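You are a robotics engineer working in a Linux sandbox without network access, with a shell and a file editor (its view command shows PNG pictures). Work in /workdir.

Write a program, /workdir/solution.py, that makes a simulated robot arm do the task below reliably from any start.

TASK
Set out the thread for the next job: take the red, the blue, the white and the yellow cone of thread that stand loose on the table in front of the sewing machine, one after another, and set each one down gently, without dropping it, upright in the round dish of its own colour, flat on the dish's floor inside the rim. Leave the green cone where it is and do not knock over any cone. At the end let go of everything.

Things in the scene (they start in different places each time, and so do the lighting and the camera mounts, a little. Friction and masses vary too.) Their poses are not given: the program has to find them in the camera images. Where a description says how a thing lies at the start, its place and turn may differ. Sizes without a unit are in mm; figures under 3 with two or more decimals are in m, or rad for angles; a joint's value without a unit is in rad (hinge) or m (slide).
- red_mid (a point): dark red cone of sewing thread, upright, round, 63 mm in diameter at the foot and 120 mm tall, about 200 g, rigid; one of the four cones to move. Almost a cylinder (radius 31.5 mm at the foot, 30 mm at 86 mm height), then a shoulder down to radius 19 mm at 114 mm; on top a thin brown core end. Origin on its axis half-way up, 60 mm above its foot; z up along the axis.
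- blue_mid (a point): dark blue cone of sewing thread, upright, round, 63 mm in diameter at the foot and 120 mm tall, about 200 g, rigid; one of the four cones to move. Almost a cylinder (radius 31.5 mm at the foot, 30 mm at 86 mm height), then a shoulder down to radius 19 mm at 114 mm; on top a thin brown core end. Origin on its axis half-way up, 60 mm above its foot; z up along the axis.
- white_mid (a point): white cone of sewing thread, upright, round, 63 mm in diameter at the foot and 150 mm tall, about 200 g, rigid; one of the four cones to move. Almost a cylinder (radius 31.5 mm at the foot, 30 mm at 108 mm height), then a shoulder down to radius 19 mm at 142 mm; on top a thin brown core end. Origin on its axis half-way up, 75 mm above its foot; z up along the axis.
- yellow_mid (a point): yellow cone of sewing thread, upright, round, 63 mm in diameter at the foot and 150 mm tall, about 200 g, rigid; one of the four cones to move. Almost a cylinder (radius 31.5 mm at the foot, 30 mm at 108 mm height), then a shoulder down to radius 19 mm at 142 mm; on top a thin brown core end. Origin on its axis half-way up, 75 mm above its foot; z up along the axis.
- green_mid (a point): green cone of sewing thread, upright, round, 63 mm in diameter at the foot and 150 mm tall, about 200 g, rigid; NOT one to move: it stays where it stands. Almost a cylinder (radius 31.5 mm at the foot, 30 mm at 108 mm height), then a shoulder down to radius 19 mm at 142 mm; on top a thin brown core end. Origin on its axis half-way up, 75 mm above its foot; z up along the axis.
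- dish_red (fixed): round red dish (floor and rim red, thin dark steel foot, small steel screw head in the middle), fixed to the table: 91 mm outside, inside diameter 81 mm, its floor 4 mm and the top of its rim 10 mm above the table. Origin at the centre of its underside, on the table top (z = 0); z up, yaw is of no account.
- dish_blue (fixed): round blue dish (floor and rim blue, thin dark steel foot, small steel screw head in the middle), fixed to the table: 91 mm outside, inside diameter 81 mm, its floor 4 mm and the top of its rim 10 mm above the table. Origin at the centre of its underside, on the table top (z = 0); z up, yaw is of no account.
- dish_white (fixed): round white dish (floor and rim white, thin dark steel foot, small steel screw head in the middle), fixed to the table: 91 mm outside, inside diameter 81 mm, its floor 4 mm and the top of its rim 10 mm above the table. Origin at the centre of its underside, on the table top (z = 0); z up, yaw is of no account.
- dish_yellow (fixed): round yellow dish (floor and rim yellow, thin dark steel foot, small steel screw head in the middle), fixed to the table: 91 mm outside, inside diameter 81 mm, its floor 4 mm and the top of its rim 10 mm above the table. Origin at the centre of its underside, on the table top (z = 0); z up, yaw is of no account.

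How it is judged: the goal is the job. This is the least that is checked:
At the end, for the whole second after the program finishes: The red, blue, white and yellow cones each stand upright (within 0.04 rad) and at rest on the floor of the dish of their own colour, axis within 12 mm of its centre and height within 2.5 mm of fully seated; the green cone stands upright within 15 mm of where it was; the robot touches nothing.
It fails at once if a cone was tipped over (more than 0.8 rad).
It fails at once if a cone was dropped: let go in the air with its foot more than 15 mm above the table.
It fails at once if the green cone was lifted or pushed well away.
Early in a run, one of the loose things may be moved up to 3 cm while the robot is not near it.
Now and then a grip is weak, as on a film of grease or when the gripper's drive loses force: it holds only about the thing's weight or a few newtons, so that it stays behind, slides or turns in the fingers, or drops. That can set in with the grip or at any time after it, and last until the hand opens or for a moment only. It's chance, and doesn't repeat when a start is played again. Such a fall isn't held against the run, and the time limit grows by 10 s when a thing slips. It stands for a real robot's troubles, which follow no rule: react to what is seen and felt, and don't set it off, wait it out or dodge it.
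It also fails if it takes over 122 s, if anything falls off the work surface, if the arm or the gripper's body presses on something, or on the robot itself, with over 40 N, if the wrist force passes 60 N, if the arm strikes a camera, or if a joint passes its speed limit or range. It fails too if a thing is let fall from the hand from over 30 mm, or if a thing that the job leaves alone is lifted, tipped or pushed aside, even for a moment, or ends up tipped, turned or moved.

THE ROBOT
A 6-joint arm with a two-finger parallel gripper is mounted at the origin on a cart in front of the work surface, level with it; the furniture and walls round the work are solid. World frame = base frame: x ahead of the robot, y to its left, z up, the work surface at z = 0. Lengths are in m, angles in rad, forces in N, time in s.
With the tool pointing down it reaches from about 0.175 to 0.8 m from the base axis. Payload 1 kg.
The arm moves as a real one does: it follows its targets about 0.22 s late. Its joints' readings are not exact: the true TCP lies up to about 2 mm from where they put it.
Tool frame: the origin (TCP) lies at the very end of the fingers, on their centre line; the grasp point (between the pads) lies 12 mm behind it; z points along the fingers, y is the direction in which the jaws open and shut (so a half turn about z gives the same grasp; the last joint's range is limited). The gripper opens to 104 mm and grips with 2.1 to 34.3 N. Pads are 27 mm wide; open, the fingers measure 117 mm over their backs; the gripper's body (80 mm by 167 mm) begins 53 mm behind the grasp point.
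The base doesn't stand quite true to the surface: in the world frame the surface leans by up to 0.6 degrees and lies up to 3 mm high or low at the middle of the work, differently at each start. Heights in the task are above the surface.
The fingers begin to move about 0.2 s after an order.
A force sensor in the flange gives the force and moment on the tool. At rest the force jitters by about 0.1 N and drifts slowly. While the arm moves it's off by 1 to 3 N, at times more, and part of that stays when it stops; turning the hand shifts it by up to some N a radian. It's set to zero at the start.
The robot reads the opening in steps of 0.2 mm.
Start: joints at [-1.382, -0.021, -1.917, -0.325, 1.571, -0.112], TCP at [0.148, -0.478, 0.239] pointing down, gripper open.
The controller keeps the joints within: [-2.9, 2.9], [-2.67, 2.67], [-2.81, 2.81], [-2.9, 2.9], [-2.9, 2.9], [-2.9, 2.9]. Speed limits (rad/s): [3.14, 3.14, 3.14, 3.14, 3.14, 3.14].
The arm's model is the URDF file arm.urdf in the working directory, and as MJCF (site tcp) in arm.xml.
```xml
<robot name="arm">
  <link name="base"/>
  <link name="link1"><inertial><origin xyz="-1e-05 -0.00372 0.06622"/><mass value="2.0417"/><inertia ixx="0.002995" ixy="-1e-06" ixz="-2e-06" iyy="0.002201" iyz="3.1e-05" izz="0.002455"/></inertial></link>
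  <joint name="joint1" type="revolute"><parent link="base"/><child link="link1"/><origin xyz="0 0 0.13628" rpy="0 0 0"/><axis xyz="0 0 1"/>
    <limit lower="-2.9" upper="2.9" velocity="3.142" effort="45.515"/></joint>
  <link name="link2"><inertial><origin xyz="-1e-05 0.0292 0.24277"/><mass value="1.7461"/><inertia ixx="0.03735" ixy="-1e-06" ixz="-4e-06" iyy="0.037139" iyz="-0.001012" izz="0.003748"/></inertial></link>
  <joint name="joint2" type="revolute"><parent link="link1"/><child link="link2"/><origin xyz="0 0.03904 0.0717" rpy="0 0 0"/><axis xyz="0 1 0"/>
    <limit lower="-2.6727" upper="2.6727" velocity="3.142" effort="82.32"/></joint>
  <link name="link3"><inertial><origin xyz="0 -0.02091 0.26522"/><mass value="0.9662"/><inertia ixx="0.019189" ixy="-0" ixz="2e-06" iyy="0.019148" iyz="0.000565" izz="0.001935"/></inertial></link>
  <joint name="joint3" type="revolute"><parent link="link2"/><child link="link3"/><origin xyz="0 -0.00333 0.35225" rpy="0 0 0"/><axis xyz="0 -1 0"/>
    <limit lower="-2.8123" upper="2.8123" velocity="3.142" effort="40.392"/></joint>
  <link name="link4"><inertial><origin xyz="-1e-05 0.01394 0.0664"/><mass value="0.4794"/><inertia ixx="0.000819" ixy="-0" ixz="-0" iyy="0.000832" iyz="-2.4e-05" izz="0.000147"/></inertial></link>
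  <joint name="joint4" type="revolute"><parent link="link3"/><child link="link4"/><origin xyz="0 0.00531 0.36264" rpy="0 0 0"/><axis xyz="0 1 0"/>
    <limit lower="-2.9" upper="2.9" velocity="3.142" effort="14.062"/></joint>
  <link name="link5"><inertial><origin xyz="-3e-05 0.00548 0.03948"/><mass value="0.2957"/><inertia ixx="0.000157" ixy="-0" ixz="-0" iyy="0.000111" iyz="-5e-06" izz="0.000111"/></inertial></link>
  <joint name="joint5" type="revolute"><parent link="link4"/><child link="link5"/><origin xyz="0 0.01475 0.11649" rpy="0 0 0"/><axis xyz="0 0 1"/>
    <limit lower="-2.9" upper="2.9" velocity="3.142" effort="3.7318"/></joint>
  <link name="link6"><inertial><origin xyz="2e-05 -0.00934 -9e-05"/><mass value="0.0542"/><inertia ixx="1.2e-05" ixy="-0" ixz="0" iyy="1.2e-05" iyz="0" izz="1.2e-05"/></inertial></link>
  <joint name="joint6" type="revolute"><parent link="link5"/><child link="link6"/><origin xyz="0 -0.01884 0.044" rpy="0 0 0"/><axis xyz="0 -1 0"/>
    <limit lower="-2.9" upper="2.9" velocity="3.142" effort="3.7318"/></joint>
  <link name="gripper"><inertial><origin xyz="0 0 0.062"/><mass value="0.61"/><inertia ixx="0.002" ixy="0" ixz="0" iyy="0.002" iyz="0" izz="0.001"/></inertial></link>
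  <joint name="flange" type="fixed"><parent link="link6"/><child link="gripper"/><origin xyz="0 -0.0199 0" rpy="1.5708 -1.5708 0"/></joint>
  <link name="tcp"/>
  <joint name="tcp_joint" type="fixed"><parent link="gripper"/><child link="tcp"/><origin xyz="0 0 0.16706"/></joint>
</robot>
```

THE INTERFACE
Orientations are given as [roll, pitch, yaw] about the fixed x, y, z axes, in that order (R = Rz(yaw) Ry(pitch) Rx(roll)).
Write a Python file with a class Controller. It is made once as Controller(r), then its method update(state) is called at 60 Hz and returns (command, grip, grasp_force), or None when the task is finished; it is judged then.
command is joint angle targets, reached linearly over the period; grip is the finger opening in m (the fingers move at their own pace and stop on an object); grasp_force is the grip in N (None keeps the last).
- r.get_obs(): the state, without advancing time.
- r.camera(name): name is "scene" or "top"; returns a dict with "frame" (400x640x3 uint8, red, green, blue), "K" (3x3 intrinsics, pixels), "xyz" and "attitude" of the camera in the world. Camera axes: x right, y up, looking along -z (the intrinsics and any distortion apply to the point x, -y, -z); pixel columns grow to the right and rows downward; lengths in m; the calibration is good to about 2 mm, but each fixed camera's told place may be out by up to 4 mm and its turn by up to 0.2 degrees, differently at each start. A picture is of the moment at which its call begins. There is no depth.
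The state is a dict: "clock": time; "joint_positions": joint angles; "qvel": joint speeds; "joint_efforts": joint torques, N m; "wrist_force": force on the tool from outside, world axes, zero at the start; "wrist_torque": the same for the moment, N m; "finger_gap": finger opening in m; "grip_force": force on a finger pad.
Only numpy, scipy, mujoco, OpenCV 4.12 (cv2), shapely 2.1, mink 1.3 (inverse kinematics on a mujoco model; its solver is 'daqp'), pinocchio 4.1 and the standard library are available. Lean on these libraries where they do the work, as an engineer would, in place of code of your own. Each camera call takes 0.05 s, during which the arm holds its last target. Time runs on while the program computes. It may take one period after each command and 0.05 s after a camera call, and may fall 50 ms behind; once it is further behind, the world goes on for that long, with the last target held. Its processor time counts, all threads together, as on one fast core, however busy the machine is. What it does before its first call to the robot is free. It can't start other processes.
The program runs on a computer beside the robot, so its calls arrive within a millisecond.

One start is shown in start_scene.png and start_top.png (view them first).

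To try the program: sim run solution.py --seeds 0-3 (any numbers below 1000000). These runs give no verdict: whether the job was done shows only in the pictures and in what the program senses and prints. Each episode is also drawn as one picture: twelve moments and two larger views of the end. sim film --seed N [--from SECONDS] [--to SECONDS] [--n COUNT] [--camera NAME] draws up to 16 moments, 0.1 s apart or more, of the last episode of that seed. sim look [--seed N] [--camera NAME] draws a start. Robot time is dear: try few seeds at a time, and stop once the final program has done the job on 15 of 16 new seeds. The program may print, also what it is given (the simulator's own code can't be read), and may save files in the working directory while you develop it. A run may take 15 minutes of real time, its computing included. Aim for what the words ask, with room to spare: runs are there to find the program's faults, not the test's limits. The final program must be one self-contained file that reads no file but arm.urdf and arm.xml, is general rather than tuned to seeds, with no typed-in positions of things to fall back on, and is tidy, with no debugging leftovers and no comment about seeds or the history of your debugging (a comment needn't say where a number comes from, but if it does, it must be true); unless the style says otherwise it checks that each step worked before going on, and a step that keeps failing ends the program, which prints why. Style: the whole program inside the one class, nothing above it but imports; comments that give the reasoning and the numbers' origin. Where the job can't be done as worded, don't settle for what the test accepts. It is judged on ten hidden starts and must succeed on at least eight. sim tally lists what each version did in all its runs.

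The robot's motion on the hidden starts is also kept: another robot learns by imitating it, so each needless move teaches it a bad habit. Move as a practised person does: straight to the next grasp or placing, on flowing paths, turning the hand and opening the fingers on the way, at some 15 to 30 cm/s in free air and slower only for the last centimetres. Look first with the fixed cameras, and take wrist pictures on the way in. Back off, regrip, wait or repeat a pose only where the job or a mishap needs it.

View /workdir/start_scene.png

View /workdir/start_top.png

```bash
cd /workdir; ls -la; cat arm.xml; sim --help; sim run --help; sim look --help; sim film --help; nproc
```

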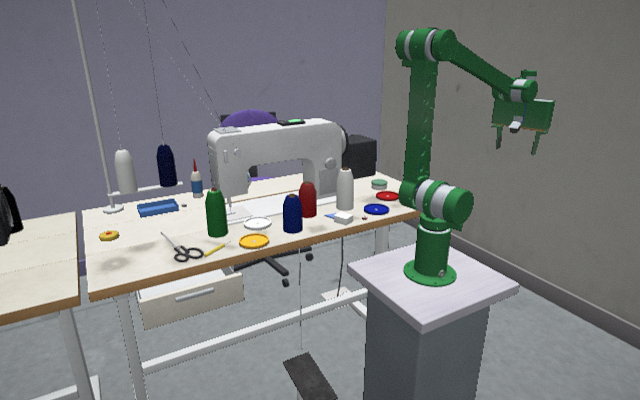

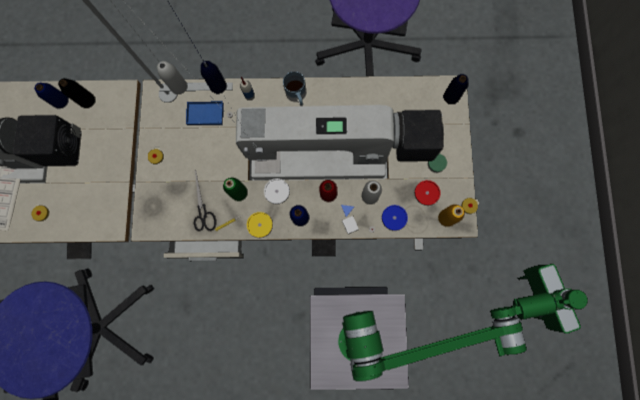

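```text
total 692
drwxr-xr-x  3 agent agent   4096 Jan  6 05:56 .
drwxr-xr-x 23 root  root    4096 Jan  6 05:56 ..
-rw-r--r--  1 agent agent   3043 Jan  1  1970 arm.urdf
-rw-r--r--  1 agent agent   2084 Jan  1  1970 arm.xml
drwxr-xr-x  2 agent agent   4096 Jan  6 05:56 pics
-rw-r--r--  1 agent agent 409265 Jan  1  1970 start_scene.png
-rw-r--r--  1 agent agent 276869 Jan  1  1970 start_top.png
<mujoco model="arm">
  <compiler angle="radian" eulerseq="XYZ"/>
  <worldbody>
    <body name="link1" pos="0 0 0.13628" euler="0 0 0">
      <joint name="joint1" axis="0 0 1" range="-2.9 2.9" armature="0.184"/>
      <inertial pos="-1e-05 -0.00372 0.06622" mass="2.0417" fullinertia="0.002995 0.002201 0.002455 -1e-06 -2e-06 3.1e-05"/>
      <body name="link2" pos="0 0.03904 0.0717" euler="0 0 0">
        <joint name="joint2" axis="0 1 0" range="-2.6727 2.6727" armature="0.3"/>
        <inertial pos="-1e-05 0.0292 0.24277" mass="1.7461" fullinertia="0.03735 0.037139 0.003748 -1e-06 -4e-06 -0.001012"/>
        <body name="link3" pos="0 -0.00333 0.35225" euler="0 0 0">
          <joint name="joint3" axis="0 -1 0" range="-2.8123 2.8123" armature="0.105"/>
          <inertial pos="0 -0.02091 0.26522" mass="0.9662" fullinertia="0.019189 0.019148 0.001935 -0 2e-06 0.000565"/>
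          <body name="link4" pos="0 0.00531 0.36264" euler="0 0 0">
            <joint name="joint4" axis="0 1 0" range="-2.9 2.9" armature="0.0207"/>
            <inertial pos="-1e-05 0.01394 0.0664" mass="0.4794" fullinertia="0.000819 0.000832 0.000147 -0 -0 -2.4e-05"/>
            <body name="link5" pos="0 0.01475 0.11649" euler="0 0 0">
              <joint name="joint5" axis="0 0 1" range="-2.9 2.9" armature="0.00583"/>
              <inertial pos="-3e-05 0.00548 0.03948" mass="0.2957" fullinertia="0.000157 0.000111 0.000111 -0 -0 -5e-06"/>
              <body name="link6" pos="0 -0.01884 0.044" euler="0 0 0">
                <joint name="joint6" axis="0 -1 0" range="-2.9 2.9" armature="0.00248"/>
                <inertial pos="2e-05 -0.00934 -9e-05" mass="0.0542" fullinertia="1.2e-05 1.2e-05 1.2e-05 -0 0 0"/>
                <body name="gripper" pos="0 -0.0199 0" euler="1.5708 -1.5708 0">
                  <inertial pos="0 0 0.062" mass="0.61" diaginertia="0.002 0.002 0.001"/>
                  <site name="tcp" pos="0 0 0.16706"/>
                </body>
              </body>
            </body>
          </body>
        </body>
      </body>
    </body>
  </worldbody>
</mujoco>usage: sim [-h] {run,look,film,tally} ...

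positional arguments:
  {run,look,film,tally}

options:
  -h, --help            show this help message and exit
usage: sim run [-h] [--seeds SEEDS] [--film] program

positional arguments:
  program

options:
  -h, --help     show this help message and exit
  --seeds SEEDS
  --film
usage: sim look [-h] [--seed SEED] [--camera CAMERA]

options:
  -h, --help       show this help message and exit
  --seed SEED
  --camera CAMERA
usage: sim film [-h] [--seed SEED] [--from START] [--to STOP] [--n N]
                [--camera CAMERA]

options:
  -h, --help       show this help message and exit
  --seed SEED
  --from START
  --to STOP
  --n N
  --camera CAMERA
4
```

```bash
cd /workdir; for s in 0 1 2; do sim look --seed $s; done; sim look --seed 3 --camera top; ls -la pics; sim tally; python -c "import cv2;import glob;[print(f,cv2.imread(f).shape) for f in glob.glob('pics/*')]"
```

```text
picture: /workdir/pics/look_1.png
picture: /workdir/pics/look_2.png
picture: /workdir/pics/look_3.png
picture: /workdir/pics/look_4.png
total 1476
drwxr-xr-x 2 agent agent   4096 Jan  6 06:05 .
drwxr-xr-x 3 agent agent   4096 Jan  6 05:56 ..
-rw-r--r-- 1 agent agent 402122 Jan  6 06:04 look_1.png
-rw-r--r-- 1 agent agent 407575 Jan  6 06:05 look_2.png
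-rw-r--r-- 1 agent agent 408309 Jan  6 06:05 look_3.png
-rw-r--r-- 1 agent agent 277179 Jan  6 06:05 look_4.png
no runs yet
pics/look_4.png (400, 640, 3)
pics/look_3.png (400, 640, 3)
pics/look_1.png (400, 640, 3)
pics/look_2.png (400, 640, 3)
```

```bash
cd /workdir; mkdir -p data dev; cat > dev/grab.py <<'E'
import numpy as np, pickle, os, time
class Controller:
    def __init__(s, r):
        s.r=r
    def update(s, st):
        d={'state':st,'top':[s.r.camera('top') for _ in range(2)],'scene':[s.r.camera('scene') for _ in range(2)]}
        n='data/g_%d.pkl'%time.time_ns()
        pickle.dump(d,open(n,'wb'))
        print(n, st)
        for c in ('top','scene'): print({k:v for k,v in d[c][0].items() if k!='frame'})
        return None
E
time sim run dev/grab.py --seeds 0-3; ls data
```

```text
seed 0: ran (1.5 s)
  peaks (forces smoothed over 0.04 s; joint_speed as a share of its limit): {'wrist_N': 0.01, 'joint_speed': 0.0}
  printed:
    data/g_1799215836723366280.pkl {'clock': 0.0, 'joint_positions': array([-1.38015958, -0.02057244, -1.92024255, -0.32020265,  1.57110838,
           -0.11189625]), 'qvel': array([ 3.98297253e-03, -1.41398369e-03, -3.94260052e-03, -1.90807285e-03,
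           -2.91282205e-03, -2.67537162e-05]), 'joint_efforts': array([ 2.04433347e-02, -1.03668146e+01,  9.13509708e+00, -1.86178533e+00,
           -9.57909010e-03,  1.84289779e-02]), 'wrist_force': array([0., 0., 0.]), 'wrist_torque': array([-4.81820628e-05, -6.77937016e-04,  4.10091151e-04]), 'grip_force': 0.0, 'finger_gap': 0.10378799999999999}
    {'K': array([[439.78425744,   0.        , 331.23897233],
           [  0.        , 439.78425744, 198.0613168 ],
           [  0.        ,   0.        ,   1.        ]]), 'xyz': array([0.18331913, 0.08514058, 1.48907631]), 'attitude': array([ 0.2097497 ,  0.00434163, -1.57314456])}
    {'K': array([[417.28354175,   0.        , 317.28930502],
           [  0.        , 417.28354175, 194.97140167],
           [  0.        ,   0.        ,   1.        ]]), 'xyz': array([-0.67841214,  0.7097531 ,  0.55213157]), 'attitude': array([ 1.21733583,  0.03114634, -2.10494944])}
seed 1: ran (1.5 s)
  peaks (forces smoothed over 0.04 s; joint_speed as a share of its limit): {'wrist_N': 0.27, 'joint_speed': 0.0}
  printed:
    data/g_1799215836461551736.pkl {'clock': 0.0, 'joint_positions': array([-1.38391209, -0.01916053, -1.92031159, -0.3201005 ,  1.56908372,
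           -0.11197167]), 'qvel': array([-0.00073951, -0.00052378, -0.00055357, -0.00946809,  0.00442877,
            0.00277657]), 'joint_efforts': array([ 0.13396713, -8.40189994,  9.14350152, -1.8535461 ,  0.06465557,
            0.04293277]), 'wrist_force': array([0., 0., 0.]), 'wrist_torque': array([0.00785768, 0.00523815, 0.00296086]), 'grip_force': 0.0, 'finger_gap': 0.10378799999999999}
    {'K': array([[439.78425744,   0.        , 331.23897233],
           [  0.        , 439.78425744, 198.0613168 ],
           [  0.        ,   0.        ,   1.        ]]), 'xyz': array([0.1976032 , 0.08279581, 1.48558654]), 'attitude': array([ 0.17928448, -0.0043042 , -1.58982658])}
    {'K': array([[417.28354175,   0.        , 317.28930502],
           [  0.        , 417.28354175, 194.97140167],
           [  0.        ,   0.        ,   1.        ]]), 'xyz': array([-0.65860781,  0.73091986,  0.55921094]), 'attitude': array([ 1.21227983e+00, -1.27270090e-05, -2.07781888e+00])}
seed 2: ran (1.5 s)
  peaks (forces smoothed over 0.04 s; joint_speed as a share of its limit): {'wrist_N': 0.01, 'joint_speed': 0.0}
  printed:
    data/g_1799215836568061759.pkl {'clock': 0.0, 'joint_positions': array([-1.37967265, -0.02054879, -1.92026083, -0.32020404,  1.57212429,
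           -0.11180726]), 'qvel': array([-0.00116529, -0.0021131 ,  0.00269087,  0.00187721,  0.00245459,
           -0.00301734]), 'joint_efforts': array([-5.00825332e-04, -1.04567881e+01,  9.13581333e+00, -1.86318133e+00,
           -1.26681453e-02, -3.30816224e-02]), 'wrist_force': array([0., 0., 0.]), 'wrist_torque': array([-0.00012062,  0.00114155,  0.00086083]), 'grip_force': 0.0, 'finger_gap': 0.10378799999999999}
    {'K': array([[439.78425744,   0.        , 331.23897233],
           [  0.        , 439.78425744, 198.0613168 ],
           [  0.        ,   0.        ,   1.        ]]), 'xyz': array([0.16717338, 0.06494176, 1.50884178]), 'attitude': array([ 0.20595478,  0.01425796, -1.59533492])}
    {'K': array([[417.28354175,   0.        , 317.28930502],
           [  0.        , 417.28354175, 194.97140167],
           [  0.        ,   0.        ,   1.        ]]), 'xyz': array([-0.68351166,  0.70703997,  0.55805192]), 'attitude': array([ 1.21318277,  0.00436074, -2.08503728])}
seed 3: ran (1.5 s)
  peaks (forces smoothed over 0.04 s; joint_speed as a share of its limit): {'wrist_N': 0.28, 'joint_speed': 0.0}
  printed:
    data/g_1799215836127082972.pkl {'clock': 0.0, 'joint_positions': array([-1.37965547, -0.01915699, -1.92031577, -0.32011019,  1.57258068,
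           -0.11179579]), 'qvel': array([-0.00192156,  0.0005393 ,  0.00386656, -0.00674803, -0.00122045,
           -0.00226902]), 'joint_efforts': array([-1.14852496e-01, -8.51925377e+00,  9.10536679e+00, -1.81279137e+00,
           -9.98969600e-03, -6.64633804e-03]), 'wrist_force': array([0., 0., 0.]), 'wrist_torque': array([-0.00618591,  0.00096888,  0.00471568]), 'grip_force': 0.0, 'finger_gap': 0.10378799999999999}
    {'K': array([[439.78425744,   0.        , 331.23897233],
           [  0.        , 439.78425744, 198.0613168 ],
           [  0.        ,   0.        ,   1.        ]]), 'xyz': array([0.17039416, 0.07053745, 1.50003758]), 'attitude': array([ 0.20364778,  0.00876819, -1.58307544])}
    {'K': array([[417.28354175,   0.        , 317.28930502],
           [  0.        , 417.28354175, 194.97140167],
           [  0.        ,   0.        ,   1.        ]]), 'xyz': array([-0.67912569,  0.72053429,  0.54847714]), 'attitude': array([ 1.22916137, -0.01578539, -2.06878341])}
4 run
g_1799215836127082972.pkl
g_1799215836461551736.pkl
g_1799215836568061759.pkl
g_1799215836723366280.pkl

real	0m9.643s
user	0m0.049s
sys	0m0.016s
```

```bash
cd /workdir; sim run dev/grab.py --seeds 4-11 > dev/g2.txt
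cat > dev/ren.py <<'E'
import re,os
t=open('dev/g2.txt').read()
for s,f in re.findall(r'seed (\d+):.*?(data/g_\d+\.pkl)',t,re.S): os.rename(f,f'data/s{s}.pkl')
for s,f in {0:'723366280',1:'461551736',2:'568061759',3:'127082972'}.items(): os.rename(f'data/g_1799215836{f}.pkl',f'data/s{s}.pkl')
E
python dev/ren.py; ls data
cat > dev/mont.py <<'E'
import pickle,cv2,numpy as np
for c,(x0,x1,y0,y1) in {'top':(150,530,90,270),'scene':(130,490,100,290)}.items():
  for k in range(2):
    ims=[]
    for s in range(6*k,6*k+6):
        d=pickle.load(open(f'data/s{s}.pkl','rb'))
        im=cv2.resize(d[c][0]['frame'][y0:y1,x0:x1,::-1],None,fx=2.5,fy=2.5,interpolation=cv2.INTER_CUBIC)
        cv2.putText(im,str(s),(5,25),0,1,(0,255,255),2); ims.append(im)
    cv2.imwrite(f'pics/m_{c}{k}.png',np.vstack([np.hstack(ims[i:i+2]) for i in (0,2,4)]))
print(d['top'][0].keys())
E
python dev/mont.py
```

View /workdir/pics/m_top0.png

View /workdir/pics/m_top1.png

View /workdir/pics/m_scene0.png

```text
s0.pkl
s1.pkl
s10.pkl
s11.pkl
s2.pkl
s3.pkl
s4.pkl
s5.pkl
s6.pkl
s7.pkl
s8.pkl
s9.pkl
dict_keys(['frame', 'K', 'xyz', 'attitude'])
```

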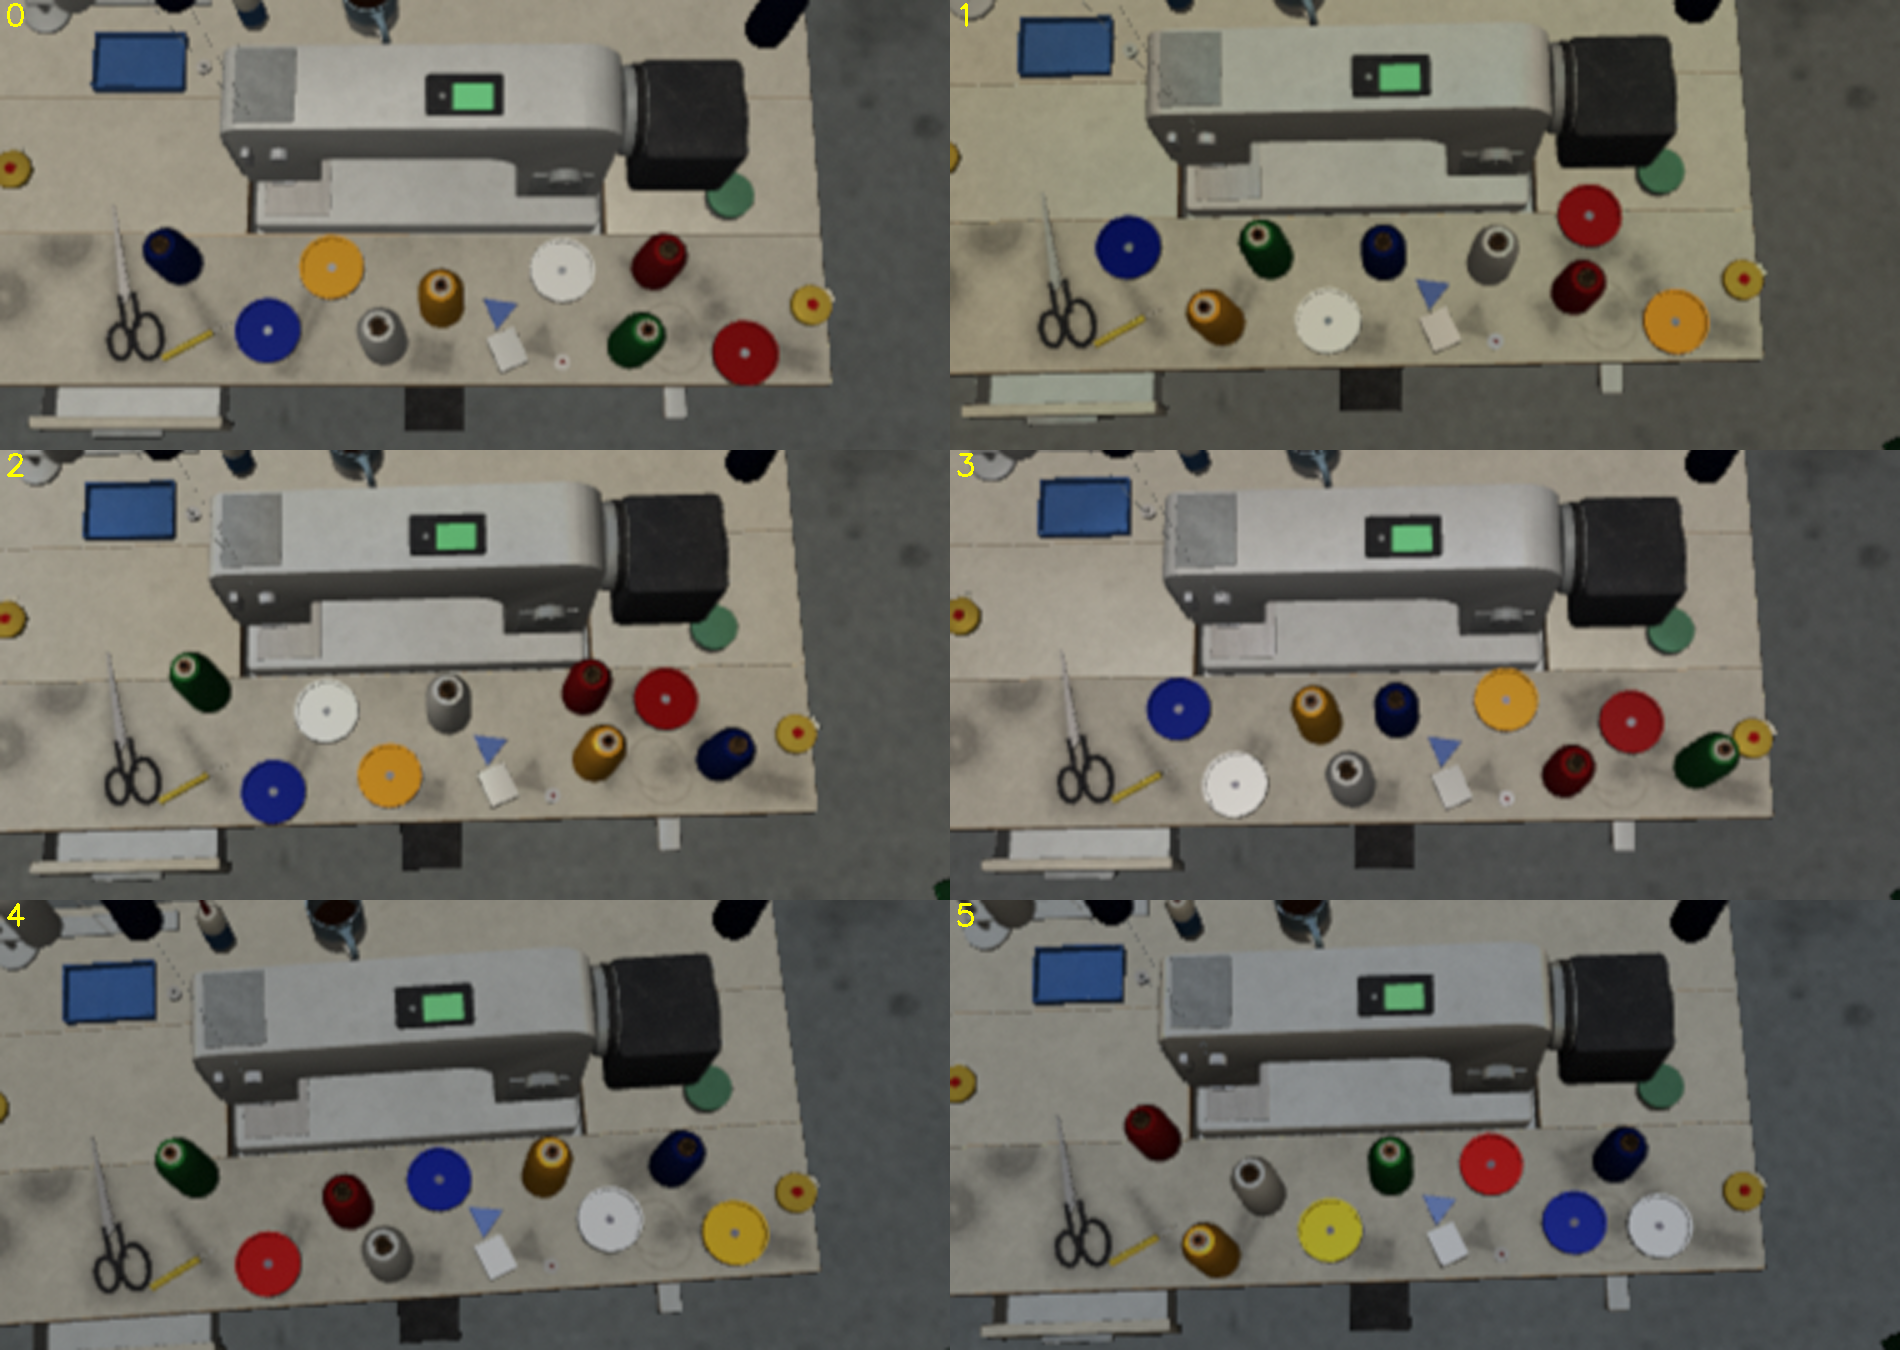

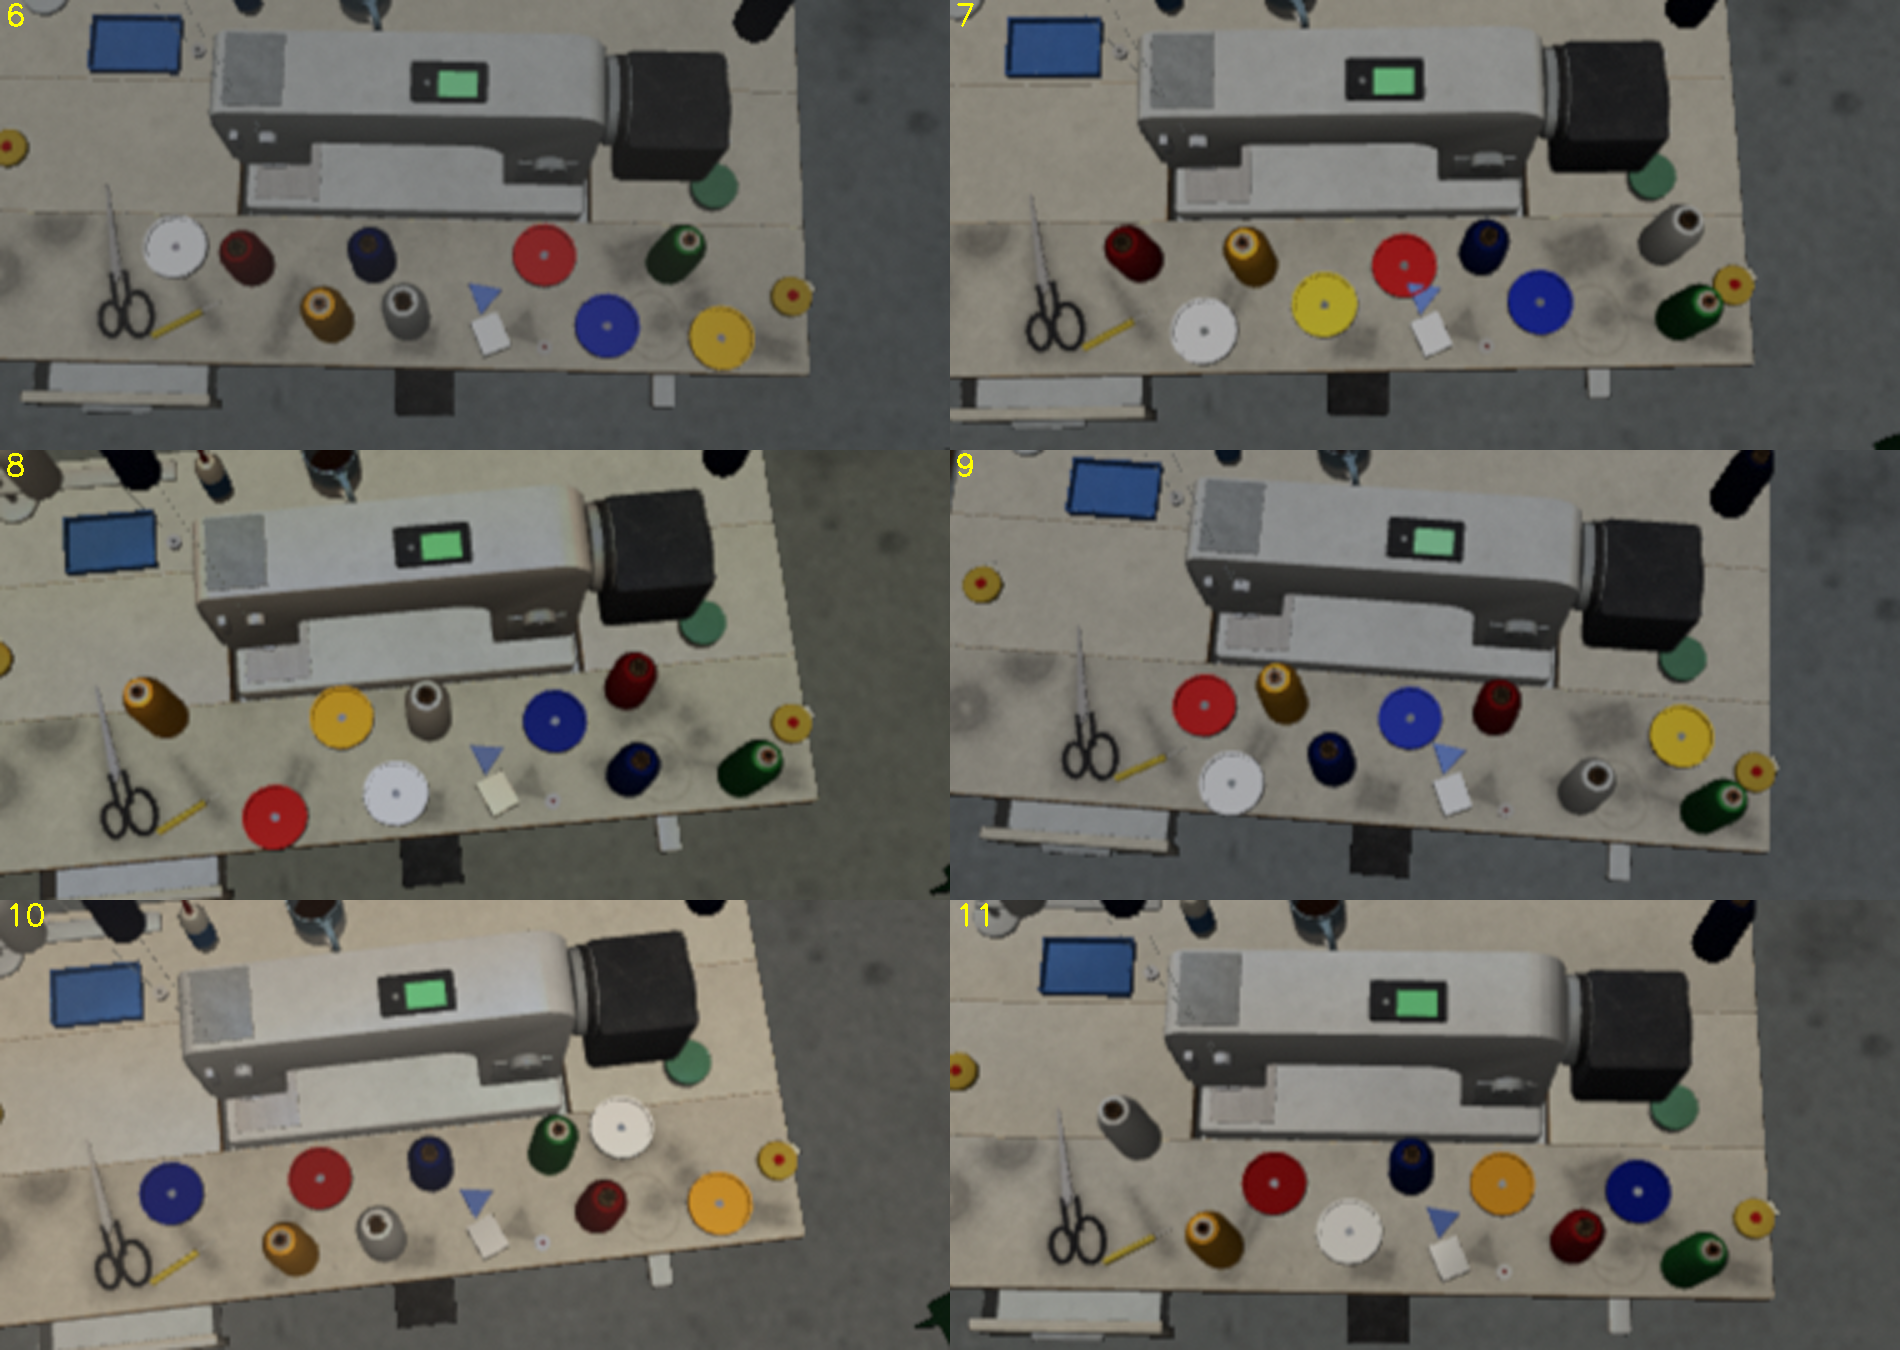

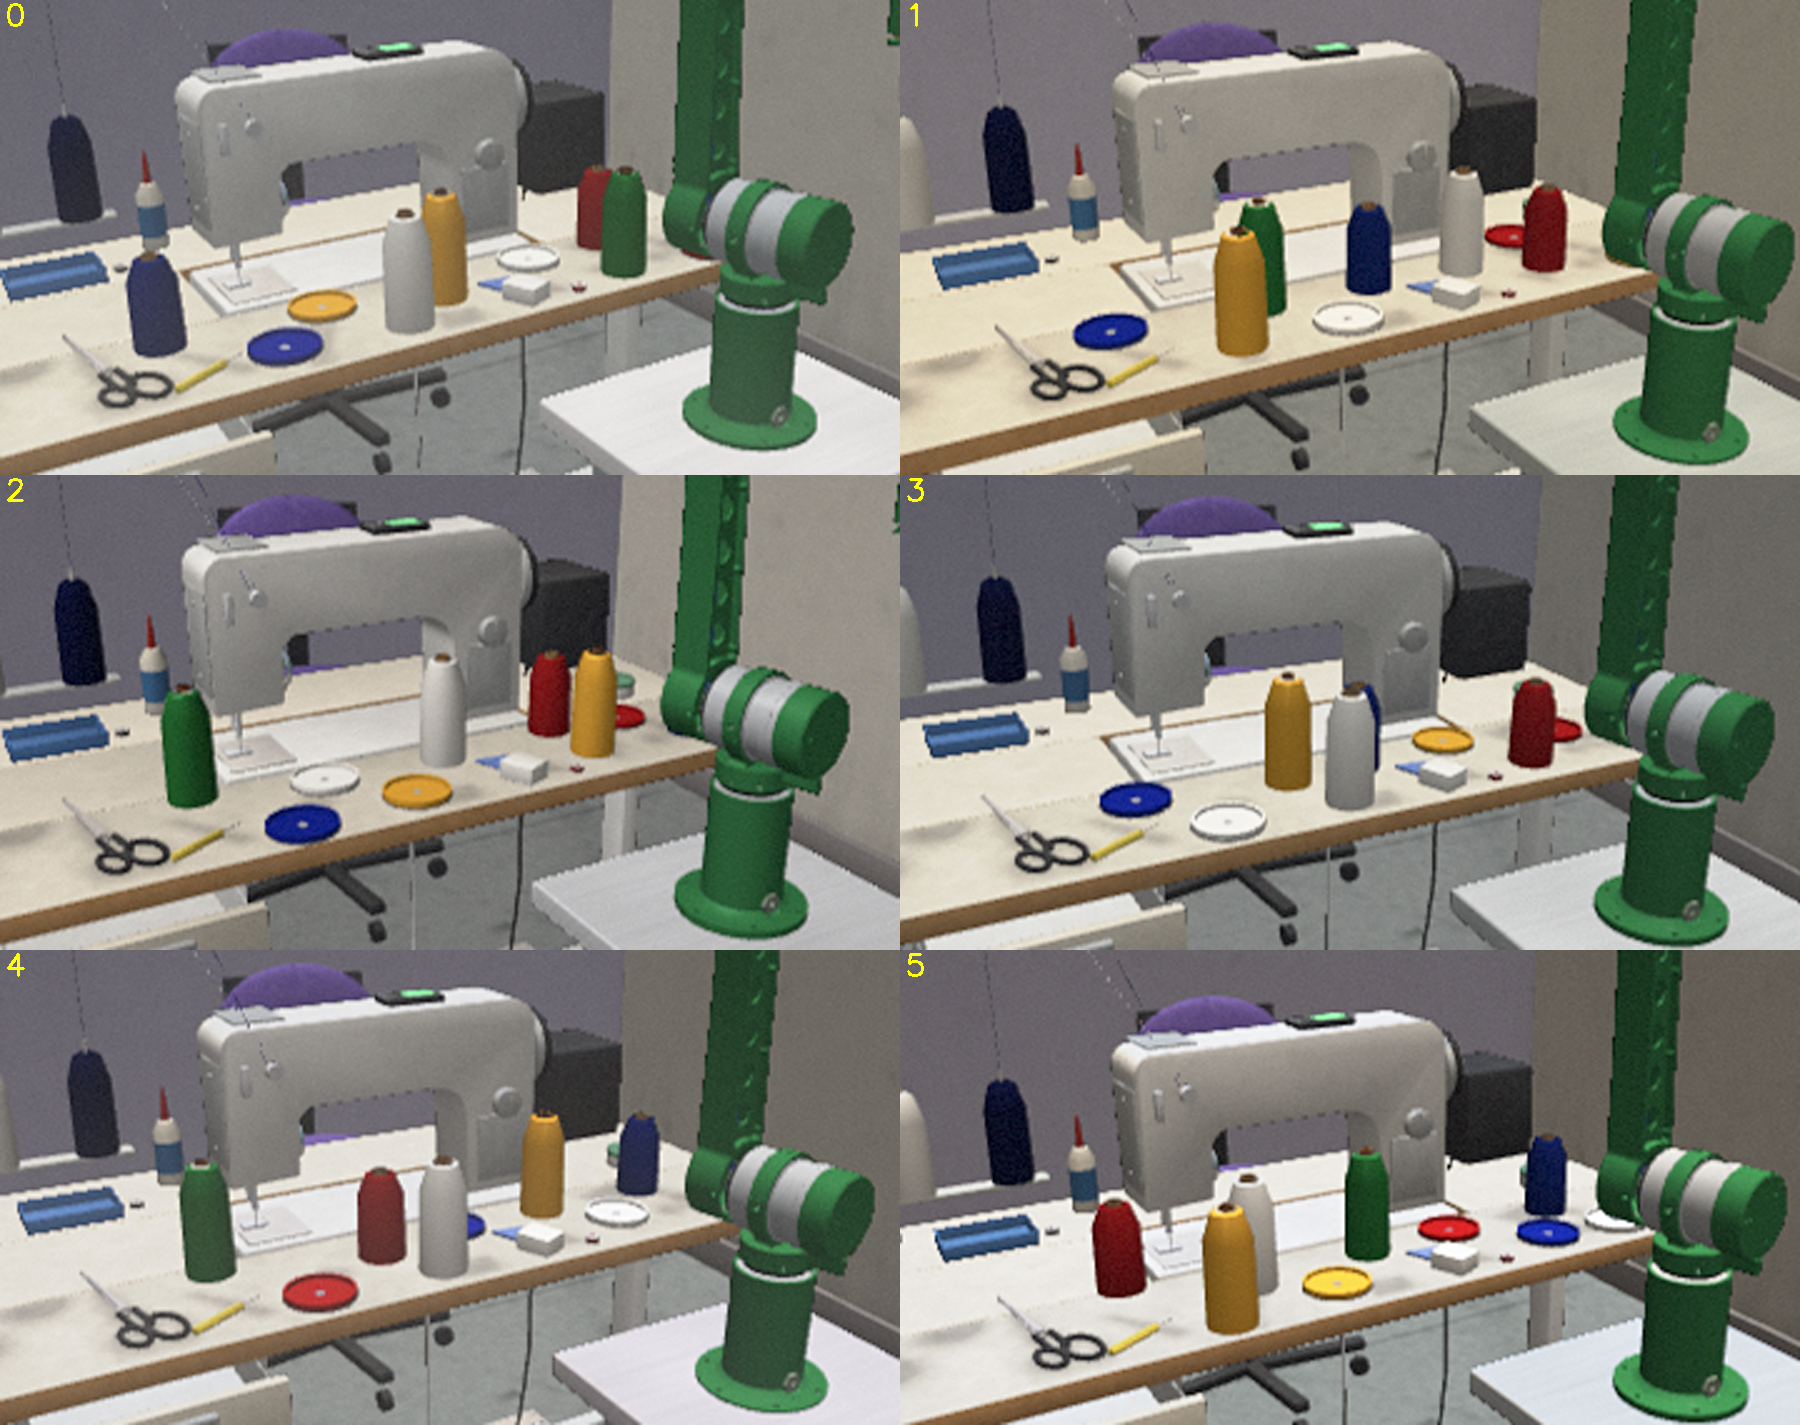

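```bash
cd /workdir; cat > dev/com.py <<'E'
import pickle,cv2,numpy as np
from scipy.spatial.transform import Rotation as Ro
np.set_printoptions(precision=4,suppress=True,linewidth=160)
def load(s): return pickle.load(open(f'data/s{s}.pkl','rb'))
def RR(c): return Ro.from_euler('xyz',c['attitude']).as_matrix()*[1,-1,-1]
def proj(c,P):
    p=(np.asarray(P)-c['xyz'])@RR(c)@c['K'].T
    return p[...,:2]/p[...,2:]
def ray(c,uv): return RR(c)@np.linalg.solve(c['K'],[uv[0],uv[1],1])
def back(c,uv,z):
    d=ray(c,uv); return c['xyz']+d*(z-c['xyz'][2])/d[2]
def rect(c,z,x0,x1,y0,y1,res):
    X,Y=np.meshgrid(np.arange(x1,x0,-res),np.arange(y1,y0,-res),indexing='ij')
    uv=proj(c,np.stack([X,Y,X*0+z],-1)).astype(np.float32)
    return cv2.remap(c['frame'],uv[...,0],uv[...,1],cv2.INTER_CUBIC)
E
cat > dev/a.py <<'E'
from com import *
D=[load(s) for s in range(12)]
def reg(cam,box,z=0):
    out=[]
    ref=None
    for d in D:
        g=cv2.cvtColor(rect(d[cam][0],z,*box,.001),cv2.COLOR_RGB2GRAY).astype(np.float32)
        if ref is None: ref=g
        _,W=cv2.findTransformECC(ref,g,np.eye(2,3,dtype=np.float32),cv2.MOTION_TRANSLATION,(3,100,1e-6),None,7)
        out.append([-W[1,2],-W[0,2]])
    out=np.array(out); return out-out.mean(0)
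print(np.hstack([reg('top',(-.17,.17,-.2,.2)),reg('top',(.55,.8,-.35,.4)),reg('top',(.33,.7,.52,.8)),reg('top',(.03,.27,-.56,-.4),.4)]).round(1))
im=np.mean([rect(d['top'][0],0,-.2,1,-.8,.8,.001) for d in D],0).astype(np.uint8)[...,::-1].copy()
for x in np.arange(-.2,1,.1): cv2.line(im,(0,int(round((1-x)*1000))),(1600,int(round((1-x)*1000))),(0,255,255),1); cv2.putText(im,'%.1f'%x,(0,int((1-x)*1000)),0,.5,(0,255,255))
for y in np.arange(-.8,.8,.1): cv2.line(im,(int(round((.8-y)*1000)),0),(int(round((.8-y)*1000)),1200),(0,255,255),1); cv2.putText(im,'%.1f'%y,(int((.8-y)*1000),12),0,.5,(0,255,255))
cv2.imwrite('pics/rect.png',im)
a=cv2.resize(D[0]['top'][0]['frame'][240:360,470:610,::-1],None,fx=7,fy=7,interpolation=cv2.INTER_CUBIC)
b=cv2.resize(D[0]['scene'][0]['frame'][50:170,450:590,::-1],None,fx=7,fy=7,interpolation=cv2.INTER_CUBIC)
cv2.imwrite('pics/grip.png',np.hstack([a,b]))
E
python dev/a.py
```

View /workdir/pics/rect.png

View /workdir/pics/grip.png

```text
[[ 1.4 -1.   3.9 -2.6  5.2  1.7  2.5 -0.2]
 [-9.1  3.1 -4.2  4.7 -2.7  3.9 -3.1  4.7]
 [ 4.6  4.   4.7  1.5  4.8  2.9  4.   0.3]
 [ 2.3 -3.  -1.6 -3.2 -1.2 -5.1  2.4 -4.2]
 [-4.4  2.3 -5.   2.1 -1.7  1.6 -4.9  5.1]
 [ 0.5  2.5  0.4 -0.6  1.7  0.2  0.3  2.1]
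 [ 0.   1.8  0.5  2.6 -1.4 -0.2  0.5 -2.6]
 [-2.8 -3.2 -1.7 -1.7 -2.   1.2  1.3 -0.4]
 [-0.4 -5.8  1.4 -4.2 -1.3 -3.7 -1.  -3.9]
 [ 3.9 -0.1  6.7  0.6  4.3 -1.1  2.3 -0.4]
 [-0.4  2.5 -0.5  1.8  1.7  3.3 -0.6  0.5]
 [ 4.5 -3.  -4.6 -1.  -7.4 -4.8 -3.7 -1. ]]
```

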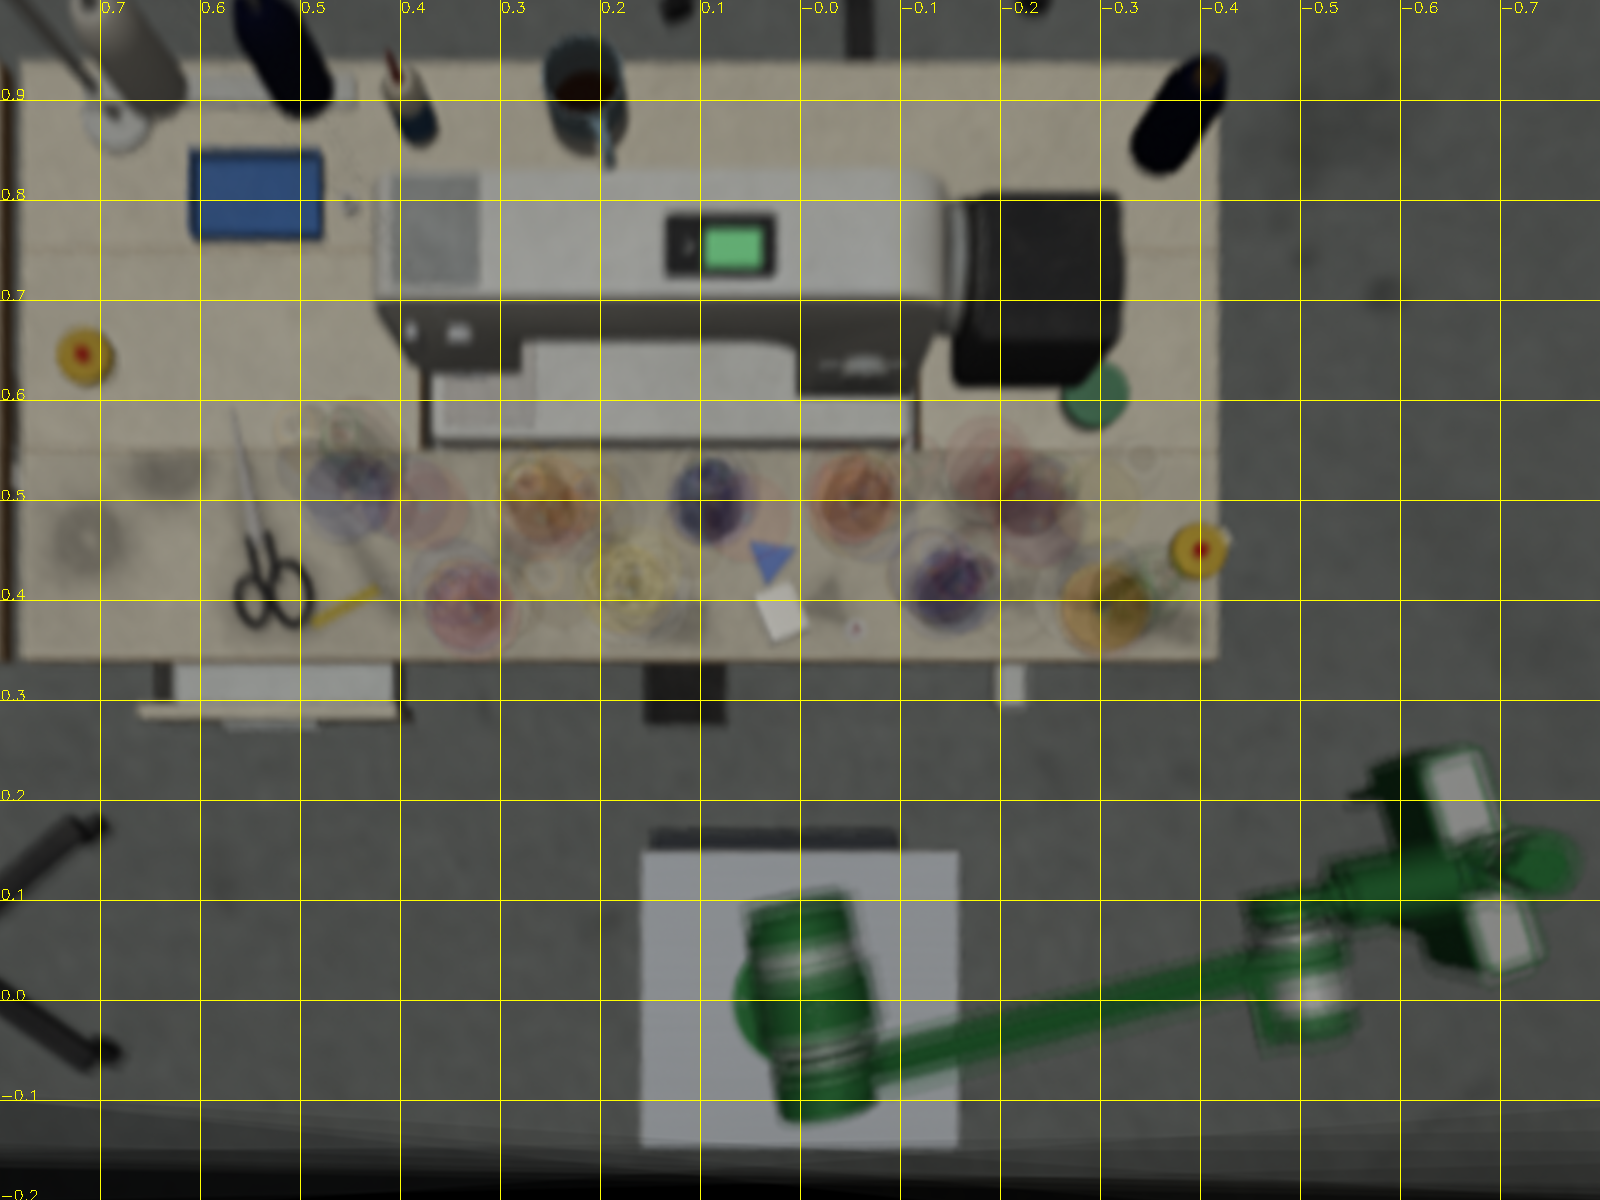

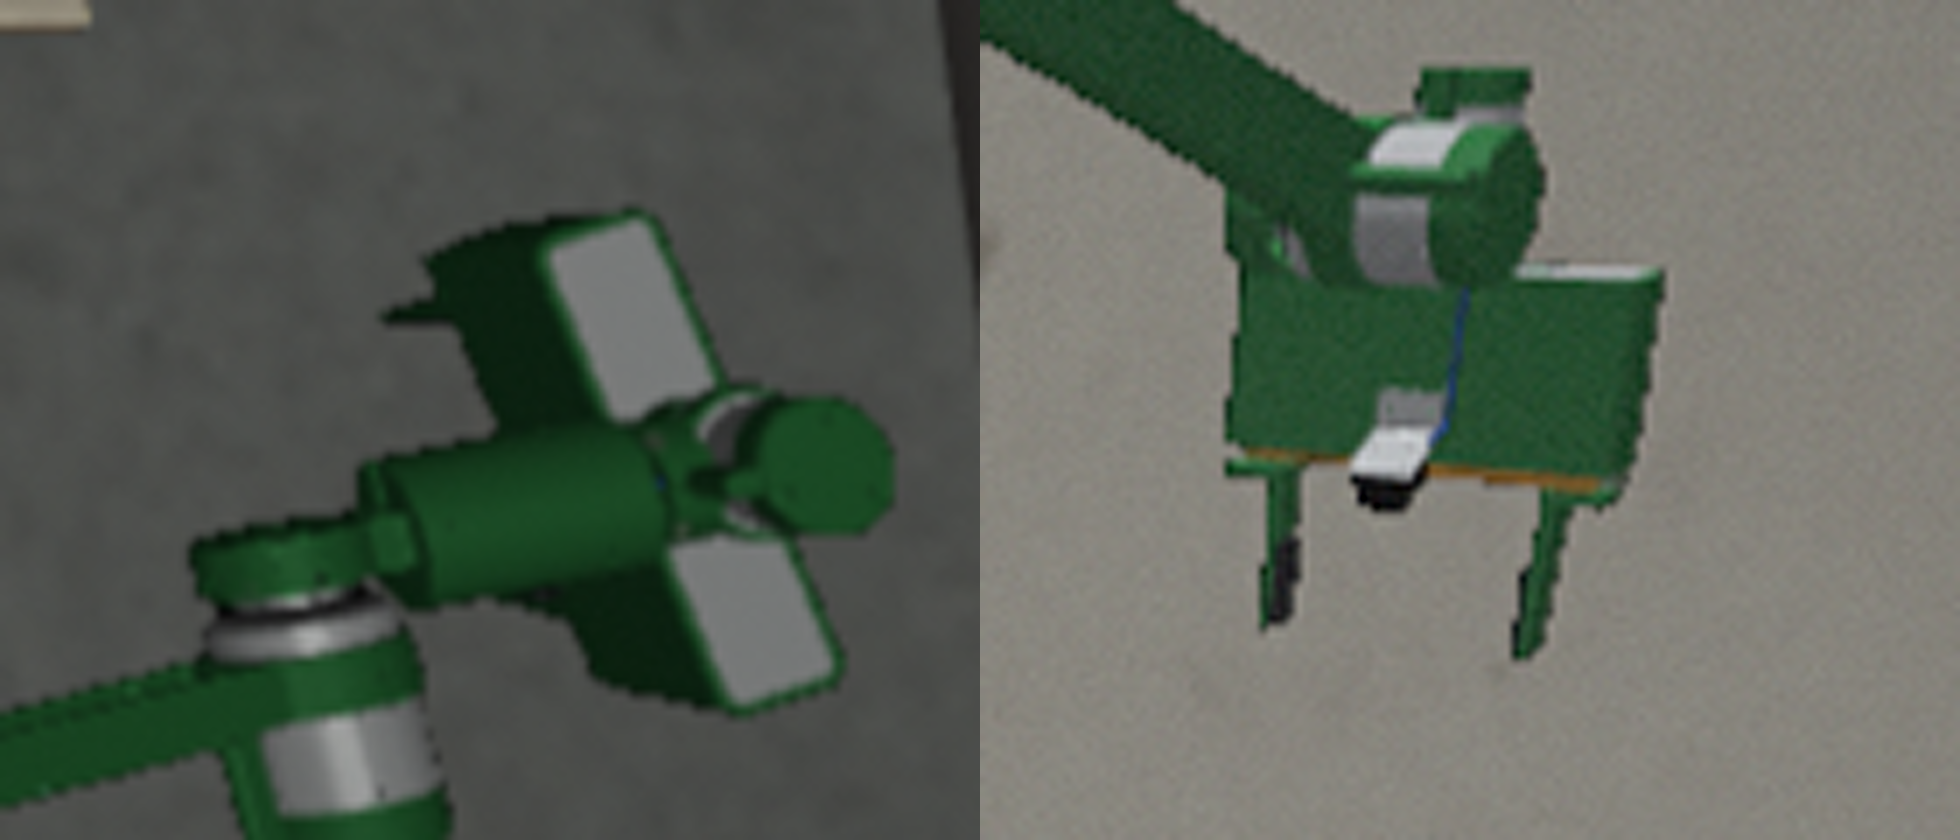

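```bash
cd /workdir; cat > dev/survey.py <<'E'
import numpy as np, pickle, time, mujoco, mink
from scipy.spatial.transform import Rotation as Ro
class Controller:
    def __init__(s, r):
        s.r=r; s.m=mujoco.MjModel.from_xml_path('arm.xml'); s.c=mink.Configuration(s.m)
        s.t=mink.FrameTask('tcp','site',1.,.3); s.g=s.run(); s.log=[]; s.pics=[]; s.grip=.104
    def ik(s,p):
        R=Ro.from_euler('z',p[3]).as_matrix()@s.R0
        s.t.set_target(mink.SE3.from_rotation_and_translation(mink.SO3.from_matrix(R),p[:3]))
        for _ in range(2): s.c.integrate_inplace(mink.solve_ik(s.c,[s.t],1.,'daqp',1e-9),1.)
        return s.c.q.copy()
    def run(s):
        s.c.update(s.st['joint_positions']); T=s.c.get_transform_frame_to_world('tcp','site')
        R=T.rotation().as_matrix(); print(R,T.translation())
        s.R0=np.diag([1.,-1,-1]); y0=np.arctan2(R[1,0],R[0,0]); p=np.r_[T.translation(),y0]
        n=y0+1.382-.112; print(y0,n)
        for goal,T in [([.4,-.3,.25,n],1.8),([.4,.0,.22,n+1.05],1.8),([.35,.3,.22,n-.4],2),([.2,.45,.22,n+1.3],2),([.1,.45,.22,n-.3+np.pi],2)]:
            goal=np.array(goal); t0=s.st['clock']; u=0
            while u<1:
                u=min(1,(s.st['clock']-t0)/T); q=s.ik(p+(goal-p)*(10*u**3-15*u**4+6*u**5)); yield q
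            p=goal
            for _ in range(40): yield q
            s.pics.append((s.st,s.r.camera('top'),s.r.camera('scene'))); print(q)
            s.grip=.06 if s.grip>.1 else .104
            yield q
    def update(s, st):
        s.st=st; q=next(s.g,None)
        if q is None:
            pickle.dump((s.log,s.pics),open('data/survey.pkl','wb')); return None
        s.log.append((st,q,s.grip)); return q,s.grip,20
E
time sim run dev/survey.py --seeds 0; python -c "import matplotlib; print(matplotlib.__version__)"
```

```text
seed 0: ran (14.9 s)
  peaks (forces smoothed over 0.04 s; joint_speed as a share of its limit): {'wrist_N': 0.75, 'joint_speed': 0.64}
  printed:
    [[ 0.29792859 -0.95458723 -0.00133311]
     [-0.95454958 -0.29792882  0.00857416]
     [-0.00858196 -0.00128196 -0.99996235]] [ 0.1485532  -0.47511704  0.23584708]
    -1.2682628623909822 0.001737137609017711
    [-0.75527349 -0.0310603  -1.89347657 -0.29162246  1.57079366 -0.7570143 ]
    [-0.13988059 -0.30989525 -2.21110067 -0.3304125   1.57079497 -1.1916214 ]
    [ 0.58734724 -0.1156042  -2.05918854 -0.37278496  1.5707943   0.98560643]
    [ 1.03907707 -0.02286973 -1.97315372 -0.37948861  1.57079278 -0.26266375]
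    [ 1.23084816 -0.11560374 -2.05919134 -0.37279494  1.57079648 -1.6124853 ]
seed 0 drawn, picture: /workdir/pics/film_13_0.png
1 run

real	0m33.341s
user	0m0.036s
sys	0m0.019s
Traceback (most recent call last):
  File "<string>", line 1, in <module>
    import matplotlib; print(matplotlib.__version__)
    ^^^^^^^^^^^^^^^^^
ModuleNotFoundError: No module named 'matplotlib'
```

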